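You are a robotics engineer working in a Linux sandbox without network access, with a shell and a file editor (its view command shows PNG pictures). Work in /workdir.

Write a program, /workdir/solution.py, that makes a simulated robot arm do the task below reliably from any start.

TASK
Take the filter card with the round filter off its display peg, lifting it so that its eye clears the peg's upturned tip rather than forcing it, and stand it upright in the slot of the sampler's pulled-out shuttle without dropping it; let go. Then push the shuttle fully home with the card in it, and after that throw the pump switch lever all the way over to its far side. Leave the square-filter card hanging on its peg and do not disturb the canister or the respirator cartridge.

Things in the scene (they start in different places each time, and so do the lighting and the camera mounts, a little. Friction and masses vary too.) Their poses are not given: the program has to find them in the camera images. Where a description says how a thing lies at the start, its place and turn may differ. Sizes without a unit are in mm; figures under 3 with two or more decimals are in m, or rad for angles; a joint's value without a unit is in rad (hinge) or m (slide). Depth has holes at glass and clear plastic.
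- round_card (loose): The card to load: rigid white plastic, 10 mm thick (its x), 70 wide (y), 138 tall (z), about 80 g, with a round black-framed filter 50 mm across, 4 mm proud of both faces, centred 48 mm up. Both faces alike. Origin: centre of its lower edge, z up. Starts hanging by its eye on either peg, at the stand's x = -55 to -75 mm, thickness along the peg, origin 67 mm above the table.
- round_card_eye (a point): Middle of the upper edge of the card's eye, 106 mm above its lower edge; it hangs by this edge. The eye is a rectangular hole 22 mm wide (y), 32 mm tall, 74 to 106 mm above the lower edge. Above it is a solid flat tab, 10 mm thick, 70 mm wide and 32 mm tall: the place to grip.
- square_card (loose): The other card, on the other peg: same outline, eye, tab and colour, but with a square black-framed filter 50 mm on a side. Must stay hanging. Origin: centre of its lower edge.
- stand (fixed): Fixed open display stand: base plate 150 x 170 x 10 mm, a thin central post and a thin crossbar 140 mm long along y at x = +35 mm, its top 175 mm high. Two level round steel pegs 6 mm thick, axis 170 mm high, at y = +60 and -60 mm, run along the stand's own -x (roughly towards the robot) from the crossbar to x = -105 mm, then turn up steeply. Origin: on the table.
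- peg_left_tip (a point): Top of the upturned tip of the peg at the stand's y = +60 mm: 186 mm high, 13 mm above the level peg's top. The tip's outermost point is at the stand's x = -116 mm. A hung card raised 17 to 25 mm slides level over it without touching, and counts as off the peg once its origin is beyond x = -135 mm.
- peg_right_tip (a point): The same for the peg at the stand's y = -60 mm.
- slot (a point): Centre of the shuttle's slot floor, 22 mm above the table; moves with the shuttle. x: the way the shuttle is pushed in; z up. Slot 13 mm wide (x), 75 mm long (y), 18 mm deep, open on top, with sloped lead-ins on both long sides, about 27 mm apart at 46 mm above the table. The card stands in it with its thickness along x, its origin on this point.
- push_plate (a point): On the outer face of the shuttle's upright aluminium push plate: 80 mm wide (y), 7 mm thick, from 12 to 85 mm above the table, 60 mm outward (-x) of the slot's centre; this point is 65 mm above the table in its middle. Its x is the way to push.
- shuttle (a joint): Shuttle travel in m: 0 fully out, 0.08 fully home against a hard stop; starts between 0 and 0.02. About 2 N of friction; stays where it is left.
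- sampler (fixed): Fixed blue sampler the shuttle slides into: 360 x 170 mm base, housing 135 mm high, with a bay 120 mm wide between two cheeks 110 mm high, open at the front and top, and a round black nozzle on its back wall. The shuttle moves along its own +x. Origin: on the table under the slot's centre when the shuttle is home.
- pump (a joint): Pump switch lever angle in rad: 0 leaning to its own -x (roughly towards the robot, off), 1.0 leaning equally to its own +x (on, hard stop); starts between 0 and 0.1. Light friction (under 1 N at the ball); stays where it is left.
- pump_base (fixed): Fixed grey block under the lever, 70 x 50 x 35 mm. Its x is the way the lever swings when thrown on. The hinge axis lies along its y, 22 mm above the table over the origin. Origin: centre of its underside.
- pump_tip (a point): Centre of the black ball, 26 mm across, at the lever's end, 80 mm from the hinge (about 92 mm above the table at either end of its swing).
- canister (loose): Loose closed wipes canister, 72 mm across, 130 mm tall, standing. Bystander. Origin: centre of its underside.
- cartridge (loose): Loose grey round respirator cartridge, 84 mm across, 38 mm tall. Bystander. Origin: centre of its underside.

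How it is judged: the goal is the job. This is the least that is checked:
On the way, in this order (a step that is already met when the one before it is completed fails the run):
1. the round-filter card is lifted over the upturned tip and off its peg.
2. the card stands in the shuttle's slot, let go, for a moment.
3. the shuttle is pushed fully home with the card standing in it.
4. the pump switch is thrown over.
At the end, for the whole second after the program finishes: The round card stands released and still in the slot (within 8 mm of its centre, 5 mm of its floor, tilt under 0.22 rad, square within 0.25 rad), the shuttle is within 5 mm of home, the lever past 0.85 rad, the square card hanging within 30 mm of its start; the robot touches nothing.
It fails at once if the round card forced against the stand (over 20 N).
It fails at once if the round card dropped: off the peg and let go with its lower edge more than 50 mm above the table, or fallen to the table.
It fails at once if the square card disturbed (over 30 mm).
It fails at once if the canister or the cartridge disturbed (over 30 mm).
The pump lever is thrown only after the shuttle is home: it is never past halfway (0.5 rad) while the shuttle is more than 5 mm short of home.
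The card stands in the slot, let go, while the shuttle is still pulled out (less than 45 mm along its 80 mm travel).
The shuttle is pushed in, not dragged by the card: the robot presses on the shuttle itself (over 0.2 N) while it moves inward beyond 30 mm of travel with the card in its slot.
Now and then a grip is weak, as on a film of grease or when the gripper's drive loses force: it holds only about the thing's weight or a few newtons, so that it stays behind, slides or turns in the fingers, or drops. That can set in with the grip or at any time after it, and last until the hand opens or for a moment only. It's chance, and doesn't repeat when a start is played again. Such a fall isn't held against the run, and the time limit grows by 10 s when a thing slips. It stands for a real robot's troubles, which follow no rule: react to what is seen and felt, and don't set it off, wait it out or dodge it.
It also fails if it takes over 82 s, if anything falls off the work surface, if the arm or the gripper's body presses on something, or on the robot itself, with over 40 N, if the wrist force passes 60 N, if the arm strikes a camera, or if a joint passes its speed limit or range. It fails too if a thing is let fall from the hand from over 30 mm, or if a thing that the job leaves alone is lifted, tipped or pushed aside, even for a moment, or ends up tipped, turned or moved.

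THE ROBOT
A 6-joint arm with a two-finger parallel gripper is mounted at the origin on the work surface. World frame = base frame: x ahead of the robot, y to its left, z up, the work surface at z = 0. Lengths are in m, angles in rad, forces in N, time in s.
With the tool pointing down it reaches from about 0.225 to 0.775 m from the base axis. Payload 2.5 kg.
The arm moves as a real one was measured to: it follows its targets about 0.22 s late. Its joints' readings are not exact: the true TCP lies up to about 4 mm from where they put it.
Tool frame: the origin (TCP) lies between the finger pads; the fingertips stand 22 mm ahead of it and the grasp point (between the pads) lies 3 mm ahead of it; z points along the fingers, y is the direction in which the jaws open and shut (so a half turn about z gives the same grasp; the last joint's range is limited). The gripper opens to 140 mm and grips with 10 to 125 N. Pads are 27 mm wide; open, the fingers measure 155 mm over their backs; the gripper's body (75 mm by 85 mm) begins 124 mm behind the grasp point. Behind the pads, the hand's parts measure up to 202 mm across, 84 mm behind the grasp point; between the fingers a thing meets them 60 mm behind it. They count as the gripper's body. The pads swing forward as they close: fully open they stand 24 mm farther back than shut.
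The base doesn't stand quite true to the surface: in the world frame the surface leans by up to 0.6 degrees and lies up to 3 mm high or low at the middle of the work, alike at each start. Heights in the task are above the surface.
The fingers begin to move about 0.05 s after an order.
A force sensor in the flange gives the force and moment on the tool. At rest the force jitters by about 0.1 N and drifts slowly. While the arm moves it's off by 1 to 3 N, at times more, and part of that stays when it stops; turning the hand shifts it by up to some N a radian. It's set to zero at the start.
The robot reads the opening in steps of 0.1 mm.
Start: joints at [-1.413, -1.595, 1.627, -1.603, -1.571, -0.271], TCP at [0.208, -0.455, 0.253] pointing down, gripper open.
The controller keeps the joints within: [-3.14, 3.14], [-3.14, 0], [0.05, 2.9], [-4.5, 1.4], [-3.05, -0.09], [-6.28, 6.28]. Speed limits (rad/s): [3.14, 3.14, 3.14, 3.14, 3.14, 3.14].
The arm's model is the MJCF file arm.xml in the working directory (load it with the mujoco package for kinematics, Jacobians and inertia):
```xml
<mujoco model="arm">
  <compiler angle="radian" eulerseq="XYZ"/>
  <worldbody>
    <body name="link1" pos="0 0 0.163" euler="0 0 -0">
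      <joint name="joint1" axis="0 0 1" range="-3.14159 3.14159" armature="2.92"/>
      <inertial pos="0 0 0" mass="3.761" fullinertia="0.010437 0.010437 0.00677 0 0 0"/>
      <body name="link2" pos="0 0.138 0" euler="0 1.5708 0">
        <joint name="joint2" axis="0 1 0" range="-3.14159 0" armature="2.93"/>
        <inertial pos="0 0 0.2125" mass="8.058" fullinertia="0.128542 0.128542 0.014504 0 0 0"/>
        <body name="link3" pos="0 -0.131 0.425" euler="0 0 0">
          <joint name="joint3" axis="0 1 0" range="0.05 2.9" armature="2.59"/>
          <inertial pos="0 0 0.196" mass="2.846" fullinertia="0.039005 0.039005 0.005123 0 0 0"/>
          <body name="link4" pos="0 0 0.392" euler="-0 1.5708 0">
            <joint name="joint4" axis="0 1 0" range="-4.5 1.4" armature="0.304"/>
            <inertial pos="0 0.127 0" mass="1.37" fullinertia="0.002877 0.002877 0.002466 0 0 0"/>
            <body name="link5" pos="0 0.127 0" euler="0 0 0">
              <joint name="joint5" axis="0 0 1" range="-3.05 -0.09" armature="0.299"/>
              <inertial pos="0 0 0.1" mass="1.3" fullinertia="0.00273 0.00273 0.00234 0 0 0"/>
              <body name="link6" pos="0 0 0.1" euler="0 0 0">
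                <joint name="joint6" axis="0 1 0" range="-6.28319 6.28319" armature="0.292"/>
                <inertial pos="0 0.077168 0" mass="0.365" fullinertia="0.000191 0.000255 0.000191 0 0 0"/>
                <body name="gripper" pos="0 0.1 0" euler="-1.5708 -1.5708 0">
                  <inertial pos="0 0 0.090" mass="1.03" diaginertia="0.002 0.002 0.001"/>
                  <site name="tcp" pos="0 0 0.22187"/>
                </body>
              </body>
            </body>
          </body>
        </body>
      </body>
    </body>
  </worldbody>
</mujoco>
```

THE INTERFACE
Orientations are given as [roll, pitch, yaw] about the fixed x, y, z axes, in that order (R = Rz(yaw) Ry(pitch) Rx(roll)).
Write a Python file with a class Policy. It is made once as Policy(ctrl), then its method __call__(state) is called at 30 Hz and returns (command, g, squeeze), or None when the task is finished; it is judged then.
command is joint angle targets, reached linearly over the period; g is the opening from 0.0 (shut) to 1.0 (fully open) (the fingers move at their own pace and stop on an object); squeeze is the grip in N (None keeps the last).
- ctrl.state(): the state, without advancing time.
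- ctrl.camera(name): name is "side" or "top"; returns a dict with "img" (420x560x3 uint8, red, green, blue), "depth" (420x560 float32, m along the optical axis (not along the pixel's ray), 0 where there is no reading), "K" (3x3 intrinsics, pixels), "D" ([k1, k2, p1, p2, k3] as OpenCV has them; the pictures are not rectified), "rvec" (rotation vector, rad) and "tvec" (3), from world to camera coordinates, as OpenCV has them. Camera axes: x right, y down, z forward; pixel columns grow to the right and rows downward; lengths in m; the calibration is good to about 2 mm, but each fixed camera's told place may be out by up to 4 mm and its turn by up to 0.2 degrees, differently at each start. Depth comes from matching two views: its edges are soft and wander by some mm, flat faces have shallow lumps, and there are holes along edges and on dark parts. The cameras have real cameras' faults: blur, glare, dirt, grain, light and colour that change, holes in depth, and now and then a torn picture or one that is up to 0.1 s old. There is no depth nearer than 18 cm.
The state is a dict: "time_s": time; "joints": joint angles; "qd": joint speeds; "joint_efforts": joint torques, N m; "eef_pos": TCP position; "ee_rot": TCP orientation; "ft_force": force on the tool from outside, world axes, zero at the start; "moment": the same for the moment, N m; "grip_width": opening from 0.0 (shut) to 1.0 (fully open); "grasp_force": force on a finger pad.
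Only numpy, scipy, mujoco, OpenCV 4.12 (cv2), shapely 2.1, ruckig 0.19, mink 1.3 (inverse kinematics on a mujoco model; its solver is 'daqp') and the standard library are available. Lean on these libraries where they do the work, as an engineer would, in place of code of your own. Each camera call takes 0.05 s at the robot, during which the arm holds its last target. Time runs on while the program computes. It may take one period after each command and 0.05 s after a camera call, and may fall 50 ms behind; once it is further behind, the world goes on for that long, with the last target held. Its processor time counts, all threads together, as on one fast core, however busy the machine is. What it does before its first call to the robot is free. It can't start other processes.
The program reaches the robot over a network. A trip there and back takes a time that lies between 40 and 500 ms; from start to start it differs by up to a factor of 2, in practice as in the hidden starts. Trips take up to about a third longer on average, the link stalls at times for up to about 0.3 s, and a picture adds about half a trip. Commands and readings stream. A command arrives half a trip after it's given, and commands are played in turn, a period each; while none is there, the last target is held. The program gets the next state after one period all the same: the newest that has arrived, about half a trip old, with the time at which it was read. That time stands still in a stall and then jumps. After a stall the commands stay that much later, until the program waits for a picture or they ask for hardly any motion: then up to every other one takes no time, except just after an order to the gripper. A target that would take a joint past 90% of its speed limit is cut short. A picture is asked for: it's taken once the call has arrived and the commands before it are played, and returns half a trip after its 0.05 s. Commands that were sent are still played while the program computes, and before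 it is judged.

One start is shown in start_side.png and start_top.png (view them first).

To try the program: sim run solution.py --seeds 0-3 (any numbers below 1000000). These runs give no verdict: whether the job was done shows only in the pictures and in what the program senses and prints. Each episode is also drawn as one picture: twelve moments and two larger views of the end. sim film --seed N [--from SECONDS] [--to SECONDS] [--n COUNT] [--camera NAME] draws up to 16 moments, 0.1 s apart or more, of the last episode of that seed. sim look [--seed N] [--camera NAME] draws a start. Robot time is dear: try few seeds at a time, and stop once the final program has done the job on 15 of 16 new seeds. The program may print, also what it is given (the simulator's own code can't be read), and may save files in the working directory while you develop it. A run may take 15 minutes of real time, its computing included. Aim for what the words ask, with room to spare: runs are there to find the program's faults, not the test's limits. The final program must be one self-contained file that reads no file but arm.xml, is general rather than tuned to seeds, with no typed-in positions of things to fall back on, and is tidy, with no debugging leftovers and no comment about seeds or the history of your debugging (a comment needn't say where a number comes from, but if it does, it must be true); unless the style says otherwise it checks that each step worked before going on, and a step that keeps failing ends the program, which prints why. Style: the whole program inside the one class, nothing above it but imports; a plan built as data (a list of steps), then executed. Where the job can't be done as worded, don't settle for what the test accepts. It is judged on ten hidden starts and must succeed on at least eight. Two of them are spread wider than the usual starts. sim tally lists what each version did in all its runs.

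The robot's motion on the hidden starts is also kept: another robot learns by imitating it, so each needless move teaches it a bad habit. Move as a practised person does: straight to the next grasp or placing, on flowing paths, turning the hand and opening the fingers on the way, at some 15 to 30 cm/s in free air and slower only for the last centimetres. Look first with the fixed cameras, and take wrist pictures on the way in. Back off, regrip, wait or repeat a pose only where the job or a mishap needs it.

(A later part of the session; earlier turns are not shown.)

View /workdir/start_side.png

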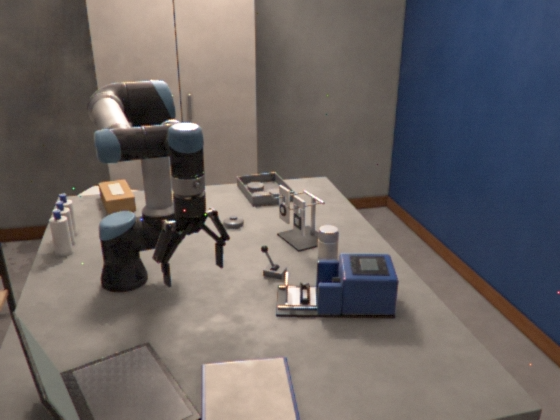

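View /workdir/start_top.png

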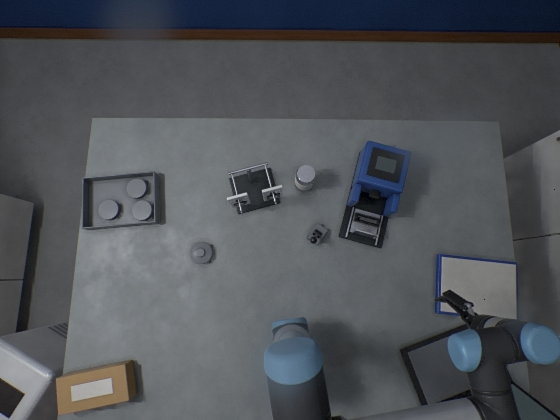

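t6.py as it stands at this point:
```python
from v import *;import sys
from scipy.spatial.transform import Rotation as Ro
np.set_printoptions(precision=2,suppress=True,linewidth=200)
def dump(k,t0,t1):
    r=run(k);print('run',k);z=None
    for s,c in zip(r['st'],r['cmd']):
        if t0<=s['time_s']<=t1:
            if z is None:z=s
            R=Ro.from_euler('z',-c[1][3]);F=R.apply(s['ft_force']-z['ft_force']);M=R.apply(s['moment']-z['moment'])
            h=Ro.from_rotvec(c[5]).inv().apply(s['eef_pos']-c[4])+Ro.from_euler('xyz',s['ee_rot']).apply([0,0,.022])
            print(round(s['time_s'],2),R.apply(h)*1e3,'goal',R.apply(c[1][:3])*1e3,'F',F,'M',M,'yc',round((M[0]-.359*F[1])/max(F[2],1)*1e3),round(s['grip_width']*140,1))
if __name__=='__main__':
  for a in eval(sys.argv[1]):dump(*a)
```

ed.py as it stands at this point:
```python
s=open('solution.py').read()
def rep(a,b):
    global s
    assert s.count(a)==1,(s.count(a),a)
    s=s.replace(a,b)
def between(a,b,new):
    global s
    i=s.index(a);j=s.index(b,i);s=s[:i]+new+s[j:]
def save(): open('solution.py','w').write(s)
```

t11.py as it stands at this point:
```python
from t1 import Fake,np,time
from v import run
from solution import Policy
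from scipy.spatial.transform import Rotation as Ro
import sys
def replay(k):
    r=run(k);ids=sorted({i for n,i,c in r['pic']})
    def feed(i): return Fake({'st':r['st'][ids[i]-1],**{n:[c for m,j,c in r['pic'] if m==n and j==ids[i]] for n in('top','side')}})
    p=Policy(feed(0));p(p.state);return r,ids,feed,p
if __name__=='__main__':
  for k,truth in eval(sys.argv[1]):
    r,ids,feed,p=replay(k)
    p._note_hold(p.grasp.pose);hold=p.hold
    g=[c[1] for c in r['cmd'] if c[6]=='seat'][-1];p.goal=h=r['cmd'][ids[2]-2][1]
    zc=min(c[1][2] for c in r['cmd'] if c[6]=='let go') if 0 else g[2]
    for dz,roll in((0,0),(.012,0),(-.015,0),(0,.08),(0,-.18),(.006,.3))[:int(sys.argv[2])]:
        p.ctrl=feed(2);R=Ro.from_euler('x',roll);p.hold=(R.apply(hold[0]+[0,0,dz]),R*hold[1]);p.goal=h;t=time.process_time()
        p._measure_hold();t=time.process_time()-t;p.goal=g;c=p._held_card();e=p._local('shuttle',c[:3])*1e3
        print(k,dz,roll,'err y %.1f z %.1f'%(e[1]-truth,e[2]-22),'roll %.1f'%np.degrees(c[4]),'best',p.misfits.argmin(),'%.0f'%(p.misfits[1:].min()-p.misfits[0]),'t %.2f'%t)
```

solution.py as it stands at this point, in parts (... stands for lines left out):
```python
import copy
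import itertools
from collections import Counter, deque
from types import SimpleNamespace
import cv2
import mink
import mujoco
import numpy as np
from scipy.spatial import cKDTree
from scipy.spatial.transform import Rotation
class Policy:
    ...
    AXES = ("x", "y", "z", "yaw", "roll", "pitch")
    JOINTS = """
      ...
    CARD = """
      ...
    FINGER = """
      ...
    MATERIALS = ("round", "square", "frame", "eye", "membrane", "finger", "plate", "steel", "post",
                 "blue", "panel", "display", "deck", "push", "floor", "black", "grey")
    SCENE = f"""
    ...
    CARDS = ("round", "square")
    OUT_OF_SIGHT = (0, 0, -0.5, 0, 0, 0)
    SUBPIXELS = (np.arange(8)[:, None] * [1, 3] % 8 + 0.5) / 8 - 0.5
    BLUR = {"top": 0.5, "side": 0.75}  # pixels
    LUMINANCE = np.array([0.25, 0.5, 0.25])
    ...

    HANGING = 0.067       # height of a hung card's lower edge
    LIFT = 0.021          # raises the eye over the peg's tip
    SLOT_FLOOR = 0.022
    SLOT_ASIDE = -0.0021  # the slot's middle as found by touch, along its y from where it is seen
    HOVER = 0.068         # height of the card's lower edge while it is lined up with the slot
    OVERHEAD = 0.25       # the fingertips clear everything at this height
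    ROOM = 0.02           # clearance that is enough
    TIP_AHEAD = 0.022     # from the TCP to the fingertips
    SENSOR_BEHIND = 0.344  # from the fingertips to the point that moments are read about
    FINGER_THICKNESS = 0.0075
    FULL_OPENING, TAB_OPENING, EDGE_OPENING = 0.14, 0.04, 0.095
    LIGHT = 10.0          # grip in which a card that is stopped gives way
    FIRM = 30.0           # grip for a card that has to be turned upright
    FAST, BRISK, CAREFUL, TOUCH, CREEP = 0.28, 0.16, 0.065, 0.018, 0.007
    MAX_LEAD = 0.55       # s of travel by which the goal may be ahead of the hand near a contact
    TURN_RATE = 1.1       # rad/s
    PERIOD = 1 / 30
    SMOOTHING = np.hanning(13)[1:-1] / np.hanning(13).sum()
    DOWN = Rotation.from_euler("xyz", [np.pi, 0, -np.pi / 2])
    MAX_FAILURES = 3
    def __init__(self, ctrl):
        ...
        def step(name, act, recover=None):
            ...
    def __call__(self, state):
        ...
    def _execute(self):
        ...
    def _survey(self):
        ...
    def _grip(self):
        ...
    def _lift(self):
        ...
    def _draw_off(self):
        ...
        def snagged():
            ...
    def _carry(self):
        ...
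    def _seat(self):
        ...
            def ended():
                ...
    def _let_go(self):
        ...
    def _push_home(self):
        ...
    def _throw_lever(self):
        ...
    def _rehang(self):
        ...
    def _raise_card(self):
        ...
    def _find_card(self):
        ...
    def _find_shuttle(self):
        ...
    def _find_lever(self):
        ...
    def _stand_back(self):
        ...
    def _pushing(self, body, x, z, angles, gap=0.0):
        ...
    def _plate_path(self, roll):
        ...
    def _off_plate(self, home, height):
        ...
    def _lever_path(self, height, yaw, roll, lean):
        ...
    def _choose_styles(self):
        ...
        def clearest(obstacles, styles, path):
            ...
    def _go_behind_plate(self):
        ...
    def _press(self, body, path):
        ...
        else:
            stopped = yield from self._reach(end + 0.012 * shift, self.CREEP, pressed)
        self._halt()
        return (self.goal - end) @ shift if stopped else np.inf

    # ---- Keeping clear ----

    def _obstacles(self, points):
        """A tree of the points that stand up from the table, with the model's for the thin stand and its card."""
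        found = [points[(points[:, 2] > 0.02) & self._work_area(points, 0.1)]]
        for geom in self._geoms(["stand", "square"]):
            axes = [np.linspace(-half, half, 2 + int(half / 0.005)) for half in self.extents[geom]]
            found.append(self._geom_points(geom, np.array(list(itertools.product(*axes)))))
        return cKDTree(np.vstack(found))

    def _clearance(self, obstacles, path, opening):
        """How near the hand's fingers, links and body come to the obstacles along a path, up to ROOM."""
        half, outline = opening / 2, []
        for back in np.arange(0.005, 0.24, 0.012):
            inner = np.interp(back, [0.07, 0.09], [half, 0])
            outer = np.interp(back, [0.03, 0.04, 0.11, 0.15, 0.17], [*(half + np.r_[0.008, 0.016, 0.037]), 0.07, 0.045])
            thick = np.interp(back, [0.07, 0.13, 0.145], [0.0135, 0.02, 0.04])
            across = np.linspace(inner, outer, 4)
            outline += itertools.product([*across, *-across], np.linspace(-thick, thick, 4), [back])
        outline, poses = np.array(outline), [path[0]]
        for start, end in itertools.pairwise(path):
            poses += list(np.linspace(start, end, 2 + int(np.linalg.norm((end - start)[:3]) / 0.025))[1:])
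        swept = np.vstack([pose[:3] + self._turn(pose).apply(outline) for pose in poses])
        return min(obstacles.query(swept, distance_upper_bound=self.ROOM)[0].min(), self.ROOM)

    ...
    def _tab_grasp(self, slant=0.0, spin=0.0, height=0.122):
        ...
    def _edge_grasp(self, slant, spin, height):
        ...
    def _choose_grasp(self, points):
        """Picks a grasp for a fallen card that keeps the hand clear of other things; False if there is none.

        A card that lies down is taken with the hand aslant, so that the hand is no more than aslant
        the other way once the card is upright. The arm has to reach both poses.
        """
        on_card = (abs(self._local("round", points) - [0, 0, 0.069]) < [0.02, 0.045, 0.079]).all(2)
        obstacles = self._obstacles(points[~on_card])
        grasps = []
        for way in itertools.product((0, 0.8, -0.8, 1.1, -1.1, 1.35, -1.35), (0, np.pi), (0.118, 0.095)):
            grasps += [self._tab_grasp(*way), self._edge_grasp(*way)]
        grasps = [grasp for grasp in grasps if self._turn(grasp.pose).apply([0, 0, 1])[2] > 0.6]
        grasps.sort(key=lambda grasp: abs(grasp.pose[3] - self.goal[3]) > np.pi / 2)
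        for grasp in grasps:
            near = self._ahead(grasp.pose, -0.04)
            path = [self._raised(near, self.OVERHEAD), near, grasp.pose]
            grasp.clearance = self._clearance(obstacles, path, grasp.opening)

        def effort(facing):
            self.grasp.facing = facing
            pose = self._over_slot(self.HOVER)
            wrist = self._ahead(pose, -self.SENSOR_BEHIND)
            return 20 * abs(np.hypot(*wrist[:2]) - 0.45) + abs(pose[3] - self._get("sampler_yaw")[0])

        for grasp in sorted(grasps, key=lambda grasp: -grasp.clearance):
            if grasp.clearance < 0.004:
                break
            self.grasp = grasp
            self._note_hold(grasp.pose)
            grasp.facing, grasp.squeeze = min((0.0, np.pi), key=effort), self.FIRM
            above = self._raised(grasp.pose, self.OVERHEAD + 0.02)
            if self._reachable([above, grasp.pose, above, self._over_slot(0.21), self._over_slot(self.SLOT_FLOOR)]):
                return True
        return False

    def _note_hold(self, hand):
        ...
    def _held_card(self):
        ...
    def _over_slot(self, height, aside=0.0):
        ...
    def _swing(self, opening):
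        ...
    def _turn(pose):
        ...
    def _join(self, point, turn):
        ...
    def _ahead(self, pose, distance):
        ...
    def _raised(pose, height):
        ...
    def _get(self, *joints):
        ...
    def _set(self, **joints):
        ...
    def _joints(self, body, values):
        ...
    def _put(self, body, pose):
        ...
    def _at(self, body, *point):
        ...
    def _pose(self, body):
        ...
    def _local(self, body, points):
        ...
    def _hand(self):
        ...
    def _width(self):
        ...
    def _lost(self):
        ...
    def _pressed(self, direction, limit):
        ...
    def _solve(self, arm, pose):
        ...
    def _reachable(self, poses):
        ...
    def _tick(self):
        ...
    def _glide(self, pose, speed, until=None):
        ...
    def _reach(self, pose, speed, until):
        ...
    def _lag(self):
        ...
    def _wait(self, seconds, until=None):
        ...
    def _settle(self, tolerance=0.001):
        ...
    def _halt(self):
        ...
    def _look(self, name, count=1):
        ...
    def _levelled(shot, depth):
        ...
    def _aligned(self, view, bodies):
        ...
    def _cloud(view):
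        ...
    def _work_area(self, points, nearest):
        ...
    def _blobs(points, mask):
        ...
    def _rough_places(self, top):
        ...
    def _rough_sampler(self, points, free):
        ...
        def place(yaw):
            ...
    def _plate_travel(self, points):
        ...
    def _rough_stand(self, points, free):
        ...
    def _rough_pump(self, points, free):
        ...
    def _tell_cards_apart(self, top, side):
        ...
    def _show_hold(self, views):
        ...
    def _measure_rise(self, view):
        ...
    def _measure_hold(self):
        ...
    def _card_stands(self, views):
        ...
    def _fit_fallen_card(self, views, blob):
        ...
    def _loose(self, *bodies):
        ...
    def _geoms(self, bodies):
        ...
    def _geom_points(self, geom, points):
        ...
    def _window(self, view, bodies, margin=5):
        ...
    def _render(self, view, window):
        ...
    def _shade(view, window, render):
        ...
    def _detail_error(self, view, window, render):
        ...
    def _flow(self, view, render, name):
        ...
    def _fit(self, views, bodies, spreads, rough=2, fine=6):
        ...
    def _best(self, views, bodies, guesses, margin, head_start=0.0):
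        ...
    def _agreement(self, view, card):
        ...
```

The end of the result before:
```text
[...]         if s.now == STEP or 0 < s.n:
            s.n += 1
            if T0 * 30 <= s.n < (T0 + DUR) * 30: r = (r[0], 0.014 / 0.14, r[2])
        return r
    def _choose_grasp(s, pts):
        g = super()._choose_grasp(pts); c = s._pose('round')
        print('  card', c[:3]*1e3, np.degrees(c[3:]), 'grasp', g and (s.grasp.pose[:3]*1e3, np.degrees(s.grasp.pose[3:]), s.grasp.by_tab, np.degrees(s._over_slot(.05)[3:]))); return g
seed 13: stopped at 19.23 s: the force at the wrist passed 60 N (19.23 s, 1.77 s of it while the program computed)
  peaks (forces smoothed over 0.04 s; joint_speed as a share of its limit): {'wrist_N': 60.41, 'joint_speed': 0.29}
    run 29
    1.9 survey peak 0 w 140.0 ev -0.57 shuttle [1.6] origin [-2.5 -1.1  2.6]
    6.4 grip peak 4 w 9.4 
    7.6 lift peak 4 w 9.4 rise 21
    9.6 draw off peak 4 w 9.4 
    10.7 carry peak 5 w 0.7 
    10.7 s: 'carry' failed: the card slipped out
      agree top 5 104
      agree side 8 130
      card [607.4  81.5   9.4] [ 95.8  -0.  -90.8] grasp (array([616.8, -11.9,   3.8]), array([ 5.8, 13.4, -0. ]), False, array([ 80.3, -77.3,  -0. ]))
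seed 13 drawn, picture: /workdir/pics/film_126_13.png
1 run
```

```bash
cd /workdir && python t6.py "[(29,16.5,19.3)]" | awk 'NR%2==0'| cut -c1-170; sim film --seed 13 --from 15 --to 19.2 --n 8 --camera side
```

View /workdir/pics/film_126_13.png

```text
16.53 [ 450.99 -235.2   250.13] goal [ 558.54 -145.99  250.  ] F [0. 0. 0.] M [0. 0. 0.] yc 0 95.0
16.6 [ 467.67 -218.72  250.15] goal [ 574.33 -128.39  250.  ] F [ 0.64 -0.91 -0.55] M [-0.02 -0.   -0.  ] yc 312 95.0
16.67 [ 484.07 -201.91  250.18] goal [ 589.81 -110.49  250.  ] F [ 1.92 -0.21  1.32] M [-0.03  0.01 -0.02] yc 34 95.0
16.73 [ 498.42 -186.31  250.2 ] goal [604.99 -92.28 250.  ] F [ 1.77 -1.25 -0.81] M [-0.05  0.01  0.  ] yc 399 95.0
16.79 [ 513.37 -171.53  250.22] goal [612.46 -83.06 244.68] F [ 2.51 -0.98 -1.19] M [-0.08  0.01 -0.02] yc 267 95.0
16.87 [ 529.13 -157.78  250.24] goal [612.46 -83.06 234.05] F [ 2.14 -0.1  -0.38] M [-0.06  0.01  0.  ] yc -26 95.0
16.93 [ 543.13 -145.56  250.27] goal [612.46 -83.06 223.42] F [ 3.82 -2.41  2.32] M [-0.06  0.03 -0.03] yc 347 95.0
16.99 [ 555.37 -134.88  250.27] goal [612.46 -83.06 212.79] F [ 0.68 -0.74  0.9 ] M [-0.08  0.02  0.01] yc 190 95.0
17.07 [ 572.49 -119.96  249.98] goal [612.46 -83.06 202.16] F [0.56 1.07 1.19] M [-0.07 -0.03 -0.02] yc -381 95.0
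17.12 [ 581.91 -111.61  249.18] goal [612.46 -83.06 191.52] F [ 0.59 -1.09  0.68] M [-0.02 -0.06 -0.  ] yc 371 95.0
17.19 [ 592.58 -102.04  246.64] goal [612.46 -83.06 180.89] F [ 0.36 -0.08  0.73] M [ 0.01 -0.09 -0.01] yc 39 95.0
17.27 [601.94 -93.48 240.41] goal [612.46 -83.06 170.26] F [ 1.89 -0.39  0.73] M [-0.02 -0.07 -0.01] yc 118 95.0
17.33 [606.01 -89.66 234.18] goal [612.46 -83.06 159.63] F [ 2.81 -0.75  1.21] M [-0.04 -0.04 -0.03] yc 189 95.0
17.4 [608.95 -86.96 225.74] goal [612.46 -83.06 148.99] F [ 1.94 -1.17 -0.44] M [-0.09 -0.02 -0.02] yc 329 95.0
17.48 [610.83 -85.27 215.13] goal [612.46 -83.06 138.36] F [ 1.44 -0.92  0.96] M [-0.1   0.   -0.02] yc 231 95.0
17.52 [611.57 -84.62 207.7 ] goal [612.46 -83.06 127.73] F [ 0.42 -1.07  0.82] M [-0.09  0.02  0.  ] yc 289 95.0
17.61 [612.28 -84.01 194.91] goal [612.46 -83.06 117.1 ] F [ 2.25 -0.56 -0.01] M [-0.15  0.03 -0.02] yc 52 95.0
17.65 [612.49 -83.84 188.41] goal [612.46 -83.06 106.47] F [ 0.74 -0.4   0.64] M [-0.14  0.03  0.  ] yc 6 95.0
17.73 [612.72 -83.64 175.28] goal [612.46 -83.06  95.83] F [ 2.19 -1.61  0.1 ] M [-0.15  0.04 -0.03] yc 428 95.0
17.8 [612.76 -83.53 164.87] goal [612.46 -83.06  85.2 ] F [ 0.93 -2.42 -0.9 ] M [-0.17  0.03 -0.  ] yc 699 95.0
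17.88 [612.68 -83.42 155.2 ] goal [612.46 -83.06  74.57] F [ 1.5  -0.77  0.11] M [-0.16  0.04 -0.03] yc 119 95.0
17.93 [612.78 -83.43 148.21] goal [612.46 -83.06  63.94] F [ 0.01 -1.53  1.09] M [-0.09  0.03 -0.01] yc 423 95.0
17.99 [612.83 -83.45 140.6 ] goal [612.46 -83.06  53.3 ] F [ 0.83 -1.2  -0.09] M [-0.14  0.04  0.02] yc 292 95.0
18.06 [612.86 -83.47 131.21] goal [612.46 -83.06  42.67] F [ 1.75 -1.31  1.93] M [-0.11  0.04 -0.01] yc 187 95.0
18.06 [612.86 -83.47 131.21] goal [612.46 -82.07  38.52] F [ 1.75 -1.31  1.93] M [-0.11  0.04 -0.01] yc 187 95.0
18.21 [612.89 -83.44 108.48] goal [612.46 -81.08  34.37] F [ 0.93 -1.35 -0.7 ] M [-0.14  0.03  0.01] yc 339 95.0
18.27 [612.81 -83.4   99.63] goal [612.46 -80.1   30.22] F [ 2.25 -1.24 -1.27] M [-0.18  0.04 -0.03] yc 267 95.0
18.33 [612.69 -83.34  91.26] goal [612.46 -79.11  26.07] F [1.84 0.69 0.15] M [-0.14  0.05 -0.01] yc -391 95.0
18.4 [612.8  -83.38  83.29] goal [612.46 -78.12  21.92] F [1.03 0.42 0.11] M [-0.14  0.03  0.01] yc -289 95.0
18.48 [612.83 -83.38  73.42] goal [612.47 -77.13  17.77] F [ 1.47 -1.27 -0.2 ] M [-0.14  0.03  0.  ] yc 315 95.0
18.52 [612.81 -83.3   66.61] goal [612.47 -76.14  13.62] F [ 1.6  -1.26 -1.23] M [-0.16  0.03  0.  ] yc 286 95.0
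18.59 [612.75 -83.05  57.87] goal [612.47 -75.64  11.54] F [ 0.98 -1.2  -0.52] M [-0.15  0.04 -0.01] yc 277 95.0
18.67 [612.65 -82.61  49.19] goal [612.47 -75.64  11.54] F [ 2.04 -2.97 -0.87] M [-0.17  0.04 -0.01] yc 891 95.0
18.73 [612.6  -81.99  42.72] goal [612.47 -75.64  11.54] F [ 0.89 -1.9  -0.43] M [-0.17  0.04 -0.  ] yc 512 95.0
18.8 [612.58 -81.23  37.17] goal [612.47 -75.64  11.54] F [ 1.31 -1.78  1.3 ] M [-0.14  0.04  0.  ] yc 387 95.0
18.87 [612.57 -80.37  32.2 ] goal [612.47 -75.64  11.54] F [ 1.9  -1.22  0.23] M [-0.15  0.04 -0.02] yc 291 95.0
18.93 [612.58 -79.47  27.62] goal [612.47 -75.64  11.54] F [ 1.86 -1.34 -1.15] M [-0.15  0.04 -0.01] yc 330 95.0
19.0 [612.55 -78.54  23.35] goal [612.47 -75.64  11.54] F [ 2.07 -1.84 -0.21] M [-0.14  0.05 -0.04] yc 515 95.0
19.07 [612.52 -77.69  19.58] goal [612.47 -75.64  11.54] F [ 1.53 -1.49  0.49] M [-0.13  0.04 -0.  ] yc 402 95.0
19.14 [612.95 -77.48  17.53] goal [612.47 -75.64  11.54] F [-8.67 -3.62 42.99] M [1.71 5.68 0.74] yc 70 95.1
picture: /workdir/pics/part_2_13.png
```

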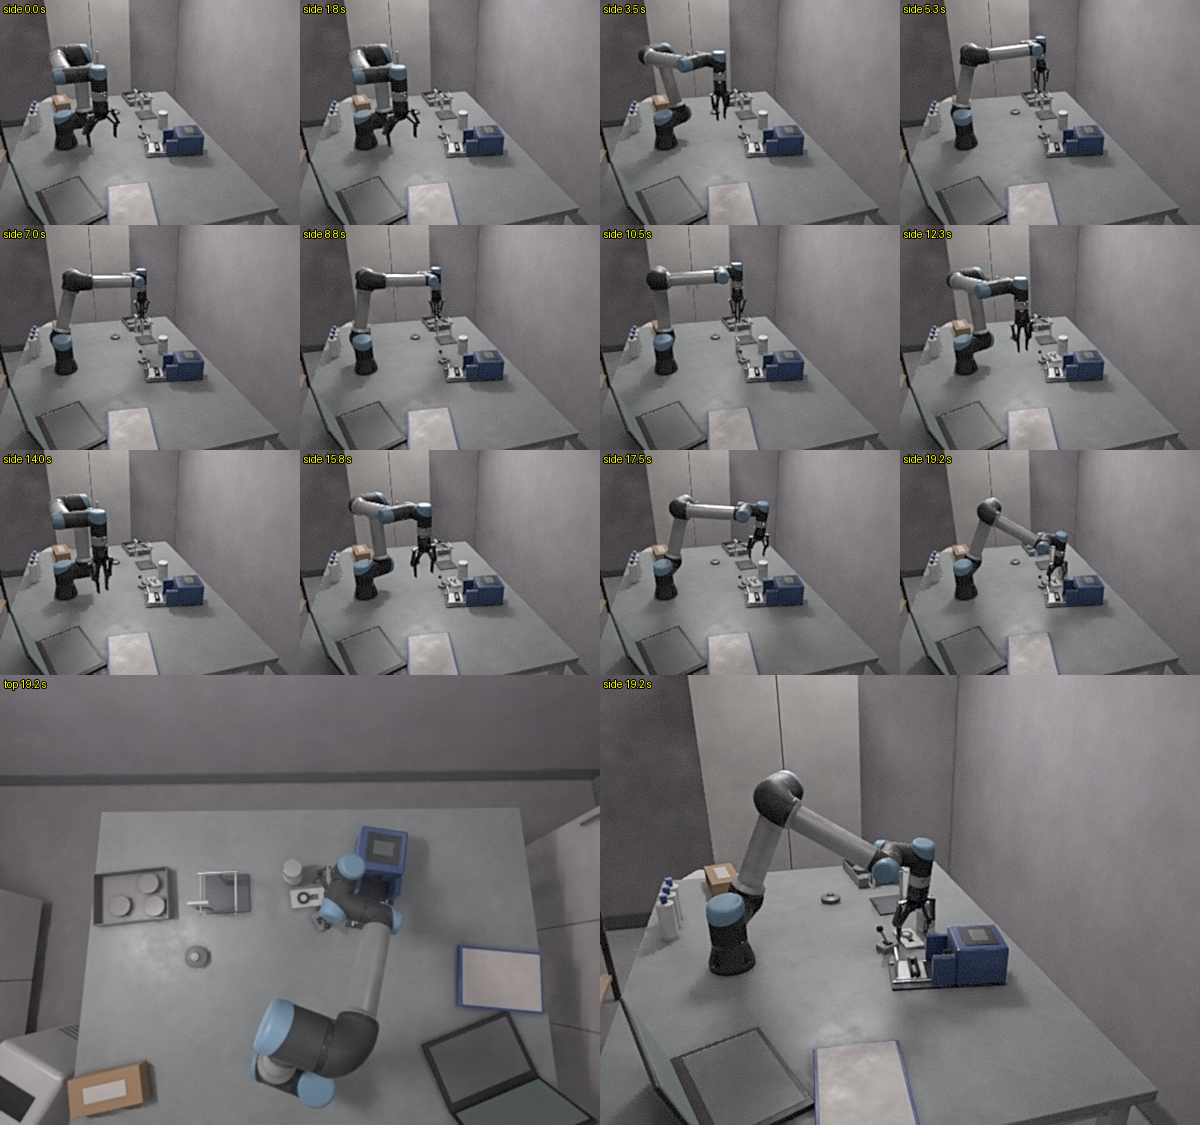

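```bash
cd /workdir && cat t12.py; python t12.py "[(29,2)]"
```

```text
from t11 import *
import cv2
from t1 import show
rows=[]
for k,gi in eval(sys.argv[1]):
    r,ids,feed,p=replay(k);p.ctrl=feed(gi);p.state=p.ctrl.state();p.arm.update(p.state['joints']);p.goal=r['cmd'][ids[gi]-2][1]
    def sb():
        return p._look('top',3),p._look('side',2)
        yield
    p._stand_back=sb
    orig=p._reachable
    def rr(pose):
        o=orig(pose);print('  try',pose[1][:3]*1e3,np.degrees(pose[1][3:]),np.degrees(pose[-1][3:]),o);return o
    p._reachable=rr;t=time.process_time()
    try: next(p._find_card())
    except StopIteration as e: print(k,e.value,time.process_time()-t)
    c=p._pose('round');print('card',c[:3]*1e3,np.degrees(c[3:]))
    row=[]
    for v in (p._look('top',3),p._look('side',2)):
        w=p._window(v,['round'],30);m=p._shade(v,w,p._render(v,w))
        for a in(v.image[w],m):
            c=np.zeros((100,110,3),np.uint8);a=np.clip(a,0,255)[:100,:110];c[:a.shape[0],:a.shape[1]]=a[...,::-1];row.append(c)
    rows.append(np.hstack(row))
cv2.imwrite('pics/T.png',cv2.resize(np.vstack(rows),None,fx=4,fy=4,interpolation=cv2.INTER_CUBIC))
  try [616.78 -11.92   3.76] [ 5.76 13.41 -0.02] [ 80.33 -77.35   0.  ] True
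29 grip 1.5614258979999995
card [607.36  81.54   9.44] [ 95.76  -0.02 -90.76]
```

```bash
cd /workdir && cat >> t12.py <<'E'
print('clear',p.grasp.clearance if hasattr(p.grasp,'clearance') else None,'pump',p._pose('pump')[[0,1,3]],'sampler',p._pose('sampler')[[0,1,3]])
g=p.grasp.pose
for sx in(-1,1):
    f=g[:3]+p._turn(g).apply([sx*.055,0,.02]);print(f*1e3,'pump',p._local('pump',f)*1e3,'sampler',p._local('sampler',f)*1e3)
E
python t12.py "[(29,2)]"
```

View /workdir/pics/T.png

```text
  try [616.78 -11.92   3.76] [ 5.76 13.41 -0.02] [ 80.33 -77.35   0.  ] True
29 grip 1.5410993629999998
card [607.36  81.54   9.44] [ 95.76  -0.02 -90.76]
clear 0.005404141553037242 pump [ 0.52 -0.03  0.52] sampler [ 0.64 -0.23 -0.17]
[562.52 -22.06  23.2 ] pump [ 37.6  -10.53  23.2 ] sampler [-114.22  192.78   23.2 ]
[671.97 -11.02  23.23] pump [137.9  -55.68  23.23] sampler [ -8.18 222.05  23.23]
```

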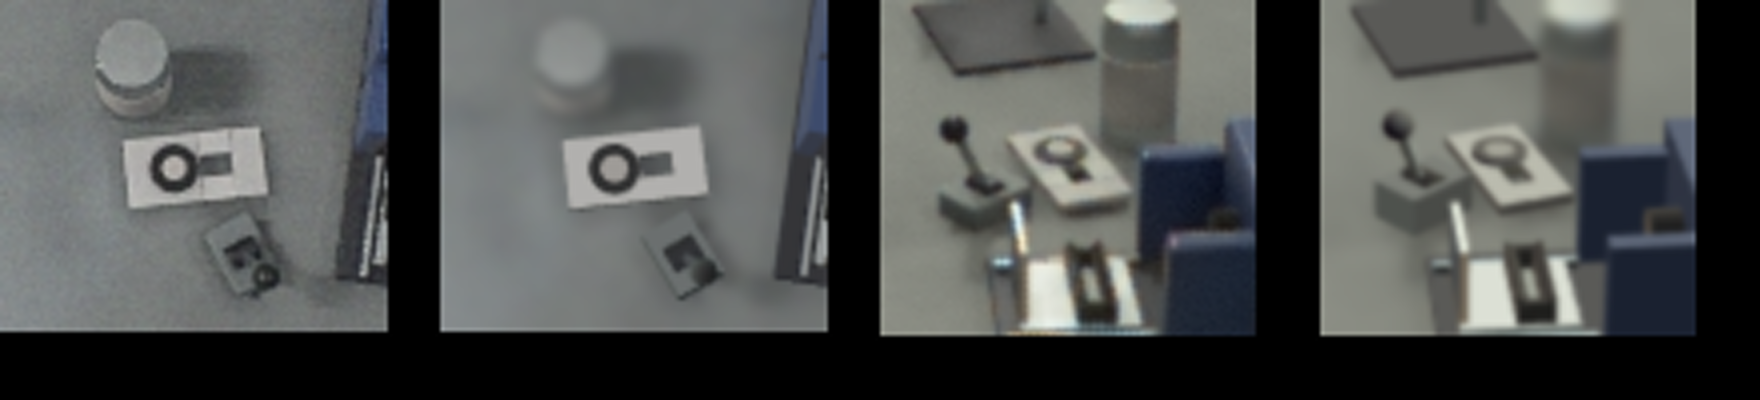

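```bash
cd /workdir && cat > e.py <<'E'
from ed import *
between("    def _obstacles(","    def _clearance(",'''    def _obstacles(self, points, bodies=("stand", "square")):
        """A tree of the points that stand up from the table, with the model's for some bodies.

        The depth pictures lose thin parts and round off corners.
        """
        found = [points[(points[:, 2] > 0.02) & self._work_area(points, 0.1)]]
        for geom in self._geoms(bodies):
            axes = [np.linspace(-half, half, 2 + int(half / 0.004)) for half in self.extents[geom]]
            grid = self._geom_points(geom, np.stack(np.meshgrid(*axes), -1).reshape(-1, 3))
            found.append(grid[grid[:, 2] > 0.015])
        return cKDTree(np.vstack(found))

''')
rep("obstacles = self._obstacles(points[~on_card])",'obstacles = self._obstacles(points[~on_card], ("stand", "square", "pump", "lever", "sampler", "shuttle"))')
rep("if grasp.clearance < 0.004:","if grasp.clearance < self.LEAST_ROOM:")
rep("""            if self._reachable([above, grasp.pose, above, self._over_slot(0.21), self._over_slot(self.SLOT_FLOOR)]):
                return True
""","""            placing = [self._over_slot(0.21), self._over_slot(self.SLOT_FLOOR)]
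            clear = self._clearance(obstacles, placing, grasp.opening) > self.LEAST_ROOM
            if clear and self._reachable([above, grasp.pose, above, *placing]):
                return True
""")
rep("""    ROOM = 0.02           # clearance that is enough
""","""    ROOM = 0.02           # clearance that is enough
    LEAST_ROOM = 0.006    # and that is risked to pick up a fallen card
""")
save()
E
python e.py; sed -i '/^print(.clear/,$d' t12.py; python t12.py "[(29,2),(15,2),(16,2),(17,2),(18,2),(19,2)]"
```

```text
29 None 1.6254306770000002
card [607.36  81.54   9.44] [ 95.76  -0.02 -90.76]
15 None 1.5229552579999996
card [475.05  -7.84  31.68] [176.21 -88.44 177.95]
  try [655.51 -40.59   3.81] [37.59 12.98 -0.94] [ 80.33 -77.35   0.  ] True
16 grip 2.4454945289999994
card [584.44  52.32   8.91] [-52.62   0.91  90.33]
Traceback (most recent call last):
  File "/workdir/t12.py", line 15, in <module>
    try: next(p._find_card())
         ~~~~^^^^^^^^^^^^^^^^
  File "/workdir/solution.py", line 399, in _find_card
    top, side = yield from self._stand_back()
                ^^^^^^^^^^^^^^^^^^^^^^^^^^^^^
  File "/workdir/t12.py", line 8, in sb
    return p._look('top',3),p._look('side',2)
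           ~~~~~~~^^^^^^^^^
  File "/workdir/solution.py", line 760, in _look
    shots = [self.ctrl.camera(name) for _ in range(count)]
             ~~~~~~~~~~~~~~~~^^^^^^
  File "/workdir/t1.py", line 5, in camera
    def camera(s,n): s.i[n]+=1; return s.g[n][(s.i[n]-1)%len(s.g[n])]
                                              ~~~~~~~~~~^~~~~~~~~~~~
ZeroDivisionError: integer modulo by zero
```

```bash
cd /workdir && cat > e.py <<'E'
from ed import *
rep("""        for way in itertools.product((0, 0.8, -0.8, 1.1, -1.1, 1.35, -1.35), (0, np.pi), (0.118, 0.095)):
            grasps += [self._tab_grasp(*way), self._edge_grasp(*way)]
""","""        for slant, spin in itertools.product((0, 0.8, -0.8, 1.1, -1.1, 1.35, -1.35), (0, np.pi)):
            for height in (0.118, 0.095):
                grasps += [self._tab_grasp(slant, spin, height), self._edge_grasp(slant, spin, height)]
            if slant:  # the card's top then passes beside the palm, so it can be held lower down
                grasps += [self._edge_grasp(slant, spin, height) for height in (0.075, 0.055)]
""")
save()
E
python e.py; python t12.py "[(29,2),(15,2),(16,2)]"
```

```text
29 None 1.6742195139999998
card [607.36  81.54   9.44] [ 95.76  -0.02 -90.76]
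15 None 1.3994192129999998
card [475.05  -7.84  31.68] [176.21 -88.44 177.95]
  try [655.51 -40.59   3.81] [37.59 12.98 -0.94] [ 80.33 -77.35   0.  ] True
16 grip 2.427606192999999
card [584.44  52.32   8.91] [-52.62   0.91  90.33]
```

```bash
cd /workdir && cat > t18.py <<'E'
from t11 import *
np.set_printoptions(precision=0,suppress=True)
k=int(sys.argv[1]);gi=2
r,ids,feed,p=replay(k);p.ctrl=feed(gi);p.state=p.ctrl.state();p.arm.update(p.state['joints']);p.goal=r['cmd'][ids[gi]-2][1]
def sb():
    return p._look('top',3),p._look('side',2)
    yield
p._stand_back=sb;oc=p._clearance
def c(o,path,op):
    v=oc(o,path,op);g=path[-1];print(len(path),op,p._local('round',g[:3])*1e3,np.degrees(g[3:]),'%.1f'%(v*1e3));return v
p._clearance=c
try: next(p._find_card())
except StopIteration as e: print(e.value)
E
python t18.py 29
```

```text
3 0.095 [ -3.   0. 115.] [ 6. 45. -0.] 1.5
3 0.095 [-3.  0. 92.] [ 6. 45. -0.] 0.9
3 0.095 [-3. -0. 72.] [ 6. 45. -0.] 1.4
3 0.095 [-3.  0. 52.] [ 6. 45. -0.] 1.2
3 0.095 [ -4.   0. 116.] [ 6. 28. -0.] 3.3
3 0.095 [-4.  0. 93.] [ 6. 28. -0.] 1.8
3 0.095 [-4. -0. 73.] [ 6. 28. -0.] 1.2
3 0.095 [-4. -0. 53.] [ 6. 28. -0.] 3.0
3 0.095 [ -4.   0. 117.] [ 6. 13. -0.] 2.2
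3 0.095 [-4. -0. 94.] [ 6. 13. -0.] 1.8
3 0.095 [-4. -0. 74.] [ 6. 13. -0.] 4.9
3 0.095 [-4. -0. 54.] [ 6. 13. -0.] 7.4
3 0.095 [ -3.   0. 115.] [186. -45.   0.] 1.5
3 0.095 [-3.  0. 92.] [186. -45.   0.] 0.9
3 0.095 [-3. -0. 72.] [186. -45.   0.] 1.4
3 0.095 [-3.  0. 52.] [186. -45.   0.] 1.2
3 0.095 [ -4.   0. 116.] [186. -28.   0.] 3.3
3 0.095 [-4.  0. 93.] [186. -28.   0.] 1.8
3 0.095 [-4. -0. 73.] [186. -28.   0.] 1.2
3 0.095 [-4. -0. 53.] [186. -28.   0.] 3.0
3 0.095 [ -4.   0. 117.] [186. -13.   0.] 2.2
3 0.095 [-4. -0. 94.] [186. -13.   0.] 1.8
3 0.095 [-4. -0. 74.] [186. -13.   0.] 4.9
3 0.095 [-4. -0. 54.] [186. -13.   0.] 7.4
2 0.095 [ 71.  68. 296.] [-100.   77.    0.] 5.5
2 0.095 [ 71.  68. 296.] [ 80. -77.   0.] 5.5
None
```

```bash
cd /workdir && cat > e.py <<'E'
from ed import *
rep("""        for slant, spin in itertools.product((0, 0.8, -0.8, 1.1, -1.1, 1.35, -1.35), (0, np.pi)):
            for height in (0.118, 0.095):
                grasps += [self._tab_grasp(slant, spin, height), self._edge_grasp(slant, spin, height)]
            if slant:  # the card's top then passes beside the palm, so it can be held lower down
                grasps += [self._edge_grasp(slant, spin, height) for height in (0.075, 0.055)]
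""","""        for way in itertools.product((0, 0.8, -0.8, 1.1, -1.1, 1.35, -1.35), (0, np.pi), (0.118, 0.095)):
            grasps += [self._tab_grasp(*way), self._edge_grasp(*way)]
""")
rep("key=lambda grasp: -grasp.clearance)","key=lambda grasp: -min(grasp.clearance, 2 * self.LEAST_ROOM))")
save()
E
python e.py; python t18.py 16 | head -14;  . ./inj.sh; inj carry 0.05 0.3 14-15
```

```text
3 0.095 [  3.   0. 115.] [38. 44. -1.] 0.3
3 0.095 [ 3.  0. 92.] [38. 44. -1.] 0.5
3 0.095 [  4.   0. 116.] [38. 27. -1.] 1.8
3 0.095 [ 4.  0. 93.] [38. 27. -1.] 9.0
3 0.095 [  4.  -0. 117.] [38. 13. -1.] 20.0
3 0.095 [ 4. -0. 94.] [38. 13. -1.] 16.9
3 0.095 [  3.   0. 115.] [-142.  -44.    1.] 0.3
3 0.095 [ 3.  0. 92.] [-142.  -44.    1.] 0.5
3 0.095 [  4.   0. 116.] [-142.  -27.    1.] 1.8
3 0.095 [ 4.  0. 93.] [-142.  -27.    1.] 9.0
3 0.095 [  4.  -0. 117.] [-142.  -13.    1.] 20.0
3 0.095 [ 4. -0. 94.] [-142.  -13.    1.] 16.9
2 0.095 [-134. -176.  207.] [ 80. -77.   0.] 20.0
grip
seed 14: ran (46.33 s, 2.66 s of it while the program computed)
  peaks (forces smoothed over 0.04 s; joint_speed as a share of its limit): {'wrist_N': 25.64, 'joint_speed': 0.5}
    run 30
    2.2 survey peak 0 w 140.0 ev 1.46 shuttle [11.] origin [-0.5 -1.1 -1.1]
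    6.8 grip peak 3 w 9.5 
    8.0 lift peak 2 w 9.5 rise 21
    10.3 draw off peak 4 w 9.5 
    11.0 carry peak 3 w 2.3 
    11.0 s: 'carry' failed: the card slipped out
      agree top 3 128
      agree side 4 114
      card [444.3 212.8  34.2] [ 42.   89.6 163.4] grasp (array([405.7, 294.2,  28.5]), array([ 25.2, -44.6,  -0.2]), True, array([-17.2,  45.8,   0. ]))
    21.0 grip peak 4 w 9.5 
    22.1 lift peak 3 w 9.5 
    22.1 draw off peak 0 w 9.5 
    26.0 carry peak 4 w 9.5 
      hold [-3.4 -0.2 -8.1] [0. 0. 0.]
    32.6 seat peak 9 w 9.5 edge [ 0.1 -2.1 20.5]
      agree top 118 119
      agree side 72 107
    35.7 let go peak 25 w 0.0 foot [ 1.  -2.4 21.4] shuttle [11.9]
      miss -0.5 w -0.0
    38.5 push home peak 11 w -0.0 
      miss 1.7 w -0.0
    44.9 throw lever peak 27 w -0.0 
    44.9 s: card loaded, shuttle home, pump on.
seed 15: ran (48.03 s, 2.37 s of it while the program computed)
  peaks (forces smoothed over 0.04 s; joint_speed as a share of its limit): {'wrist_N': 22.33, 'joint_speed': 0.46}
    run 31
    1.9 survey peak 0 w 140.0 ev 0.69 shuttle [1.] origin [-0.9  0.6 -4.3]
    6.4 grip peak 4 w 9.5 
    7.7 lift peak 3 w 9.5 rise 21
    10.1 draw off peak 3 w 9.5 
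    10.8 carry peak 2 w 4.2 
    10.8 s: 'carry' failed: the card slipped out
      agree top 8 111
      agree side 4 107
      card [392.3 139.7   0.8] [176.2   0.1   0.8] grasp (array([390.9, 140. , 104.3]), array([86.2, -0.8,  0.1]), False, array([-103.3,    0. ,    0. ]))
    18.8 grip peak 8 w 69.0 
    19.6 lift peak 8 w 68.9 
    19.6 draw off peak 0 w 68.9 
    24.0 carry peak 5 w 68.9 
      hold [-0.3  1.9 -3.9] [0. 0. 0.]
    30.1 seat peak 12 w 68.9 edge [ 0.5 -2.1 20.3]
      agree top 131 137
      agree side 76 95
    36.7 let go peak 25 w 0.0 foot [ 1.7 -2.9 18.9] shuttle [2.3]
      miss -0.1 w -0.0
    40.3 push home peak 12 w -0.0 
      miss 1.4 w -0.0
    46.7 throw lever peak 24 w -0.0 
    46.7 s: card loaded, shuttle home, pump on.
seed 14 drawn, picture: /workdir/pics/film_128_14.png
seed 15 drawn, picture: /workdir/pics/film_128_15.png
2 run
```

View /workdir/pics/film_128_14.png

```bash
cd /workdir && awk 'length>120' solution.py; python - <<'E'
import re
s=open('solution.py').read()
for n in set(re.findall(r'def (_\w+)',s))|set(re.findall(r'\b([A-Z_]{4,})\b',s))|set(re.findall(r'self\.(\w+)',s)):
    if len(re.findall(r'\b'+n+r'\b',s))<2: print('once',n)
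E
grep -n -i "seed\|debug" solution.py
```

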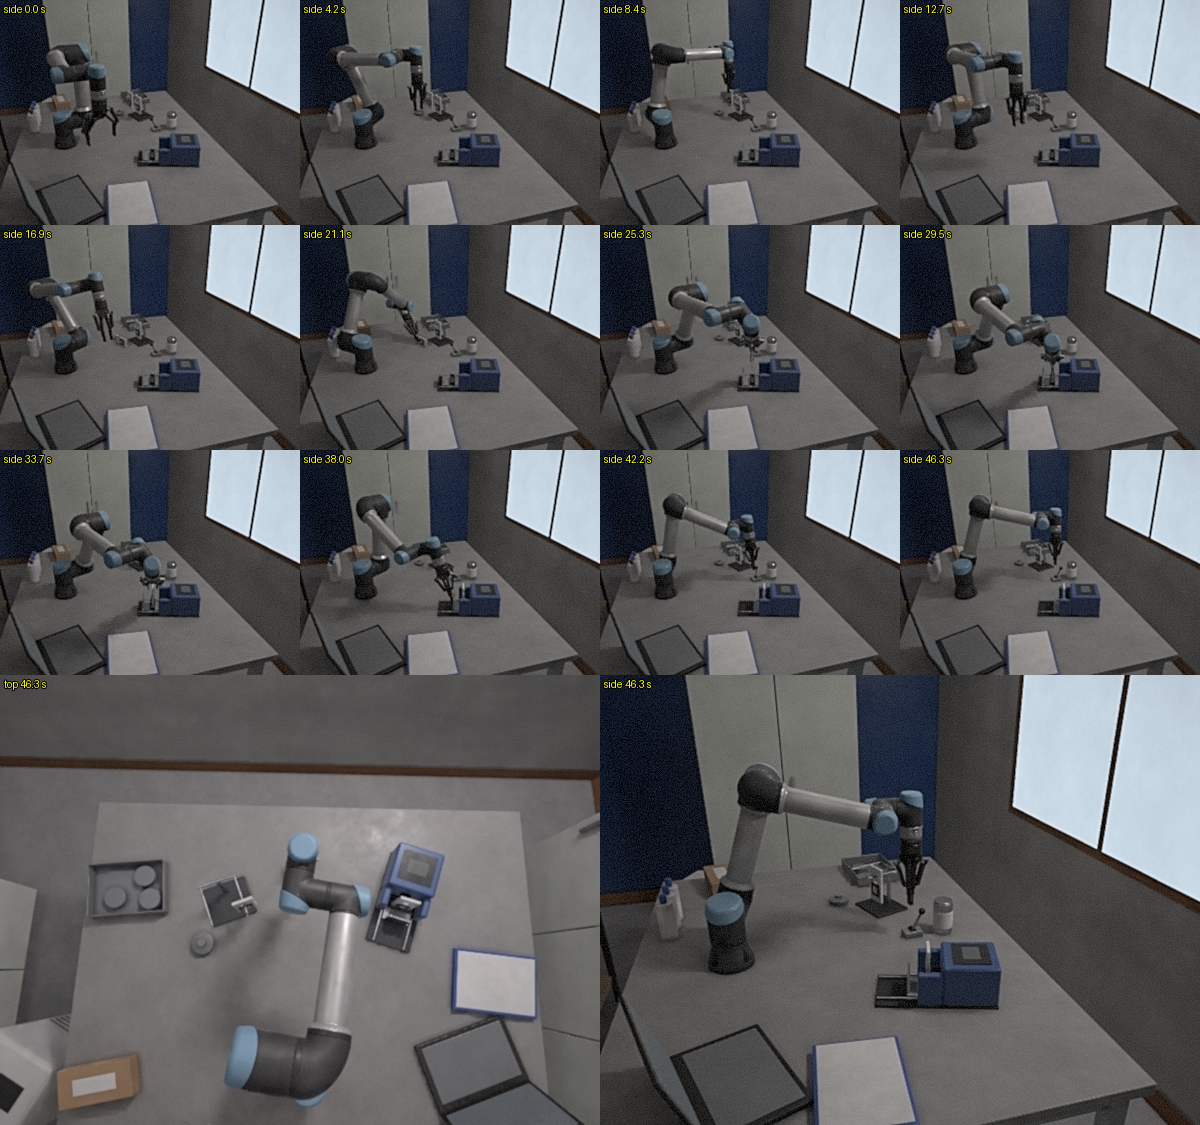

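```text
once __init__
once MORPH_OPEN
once __call__
```

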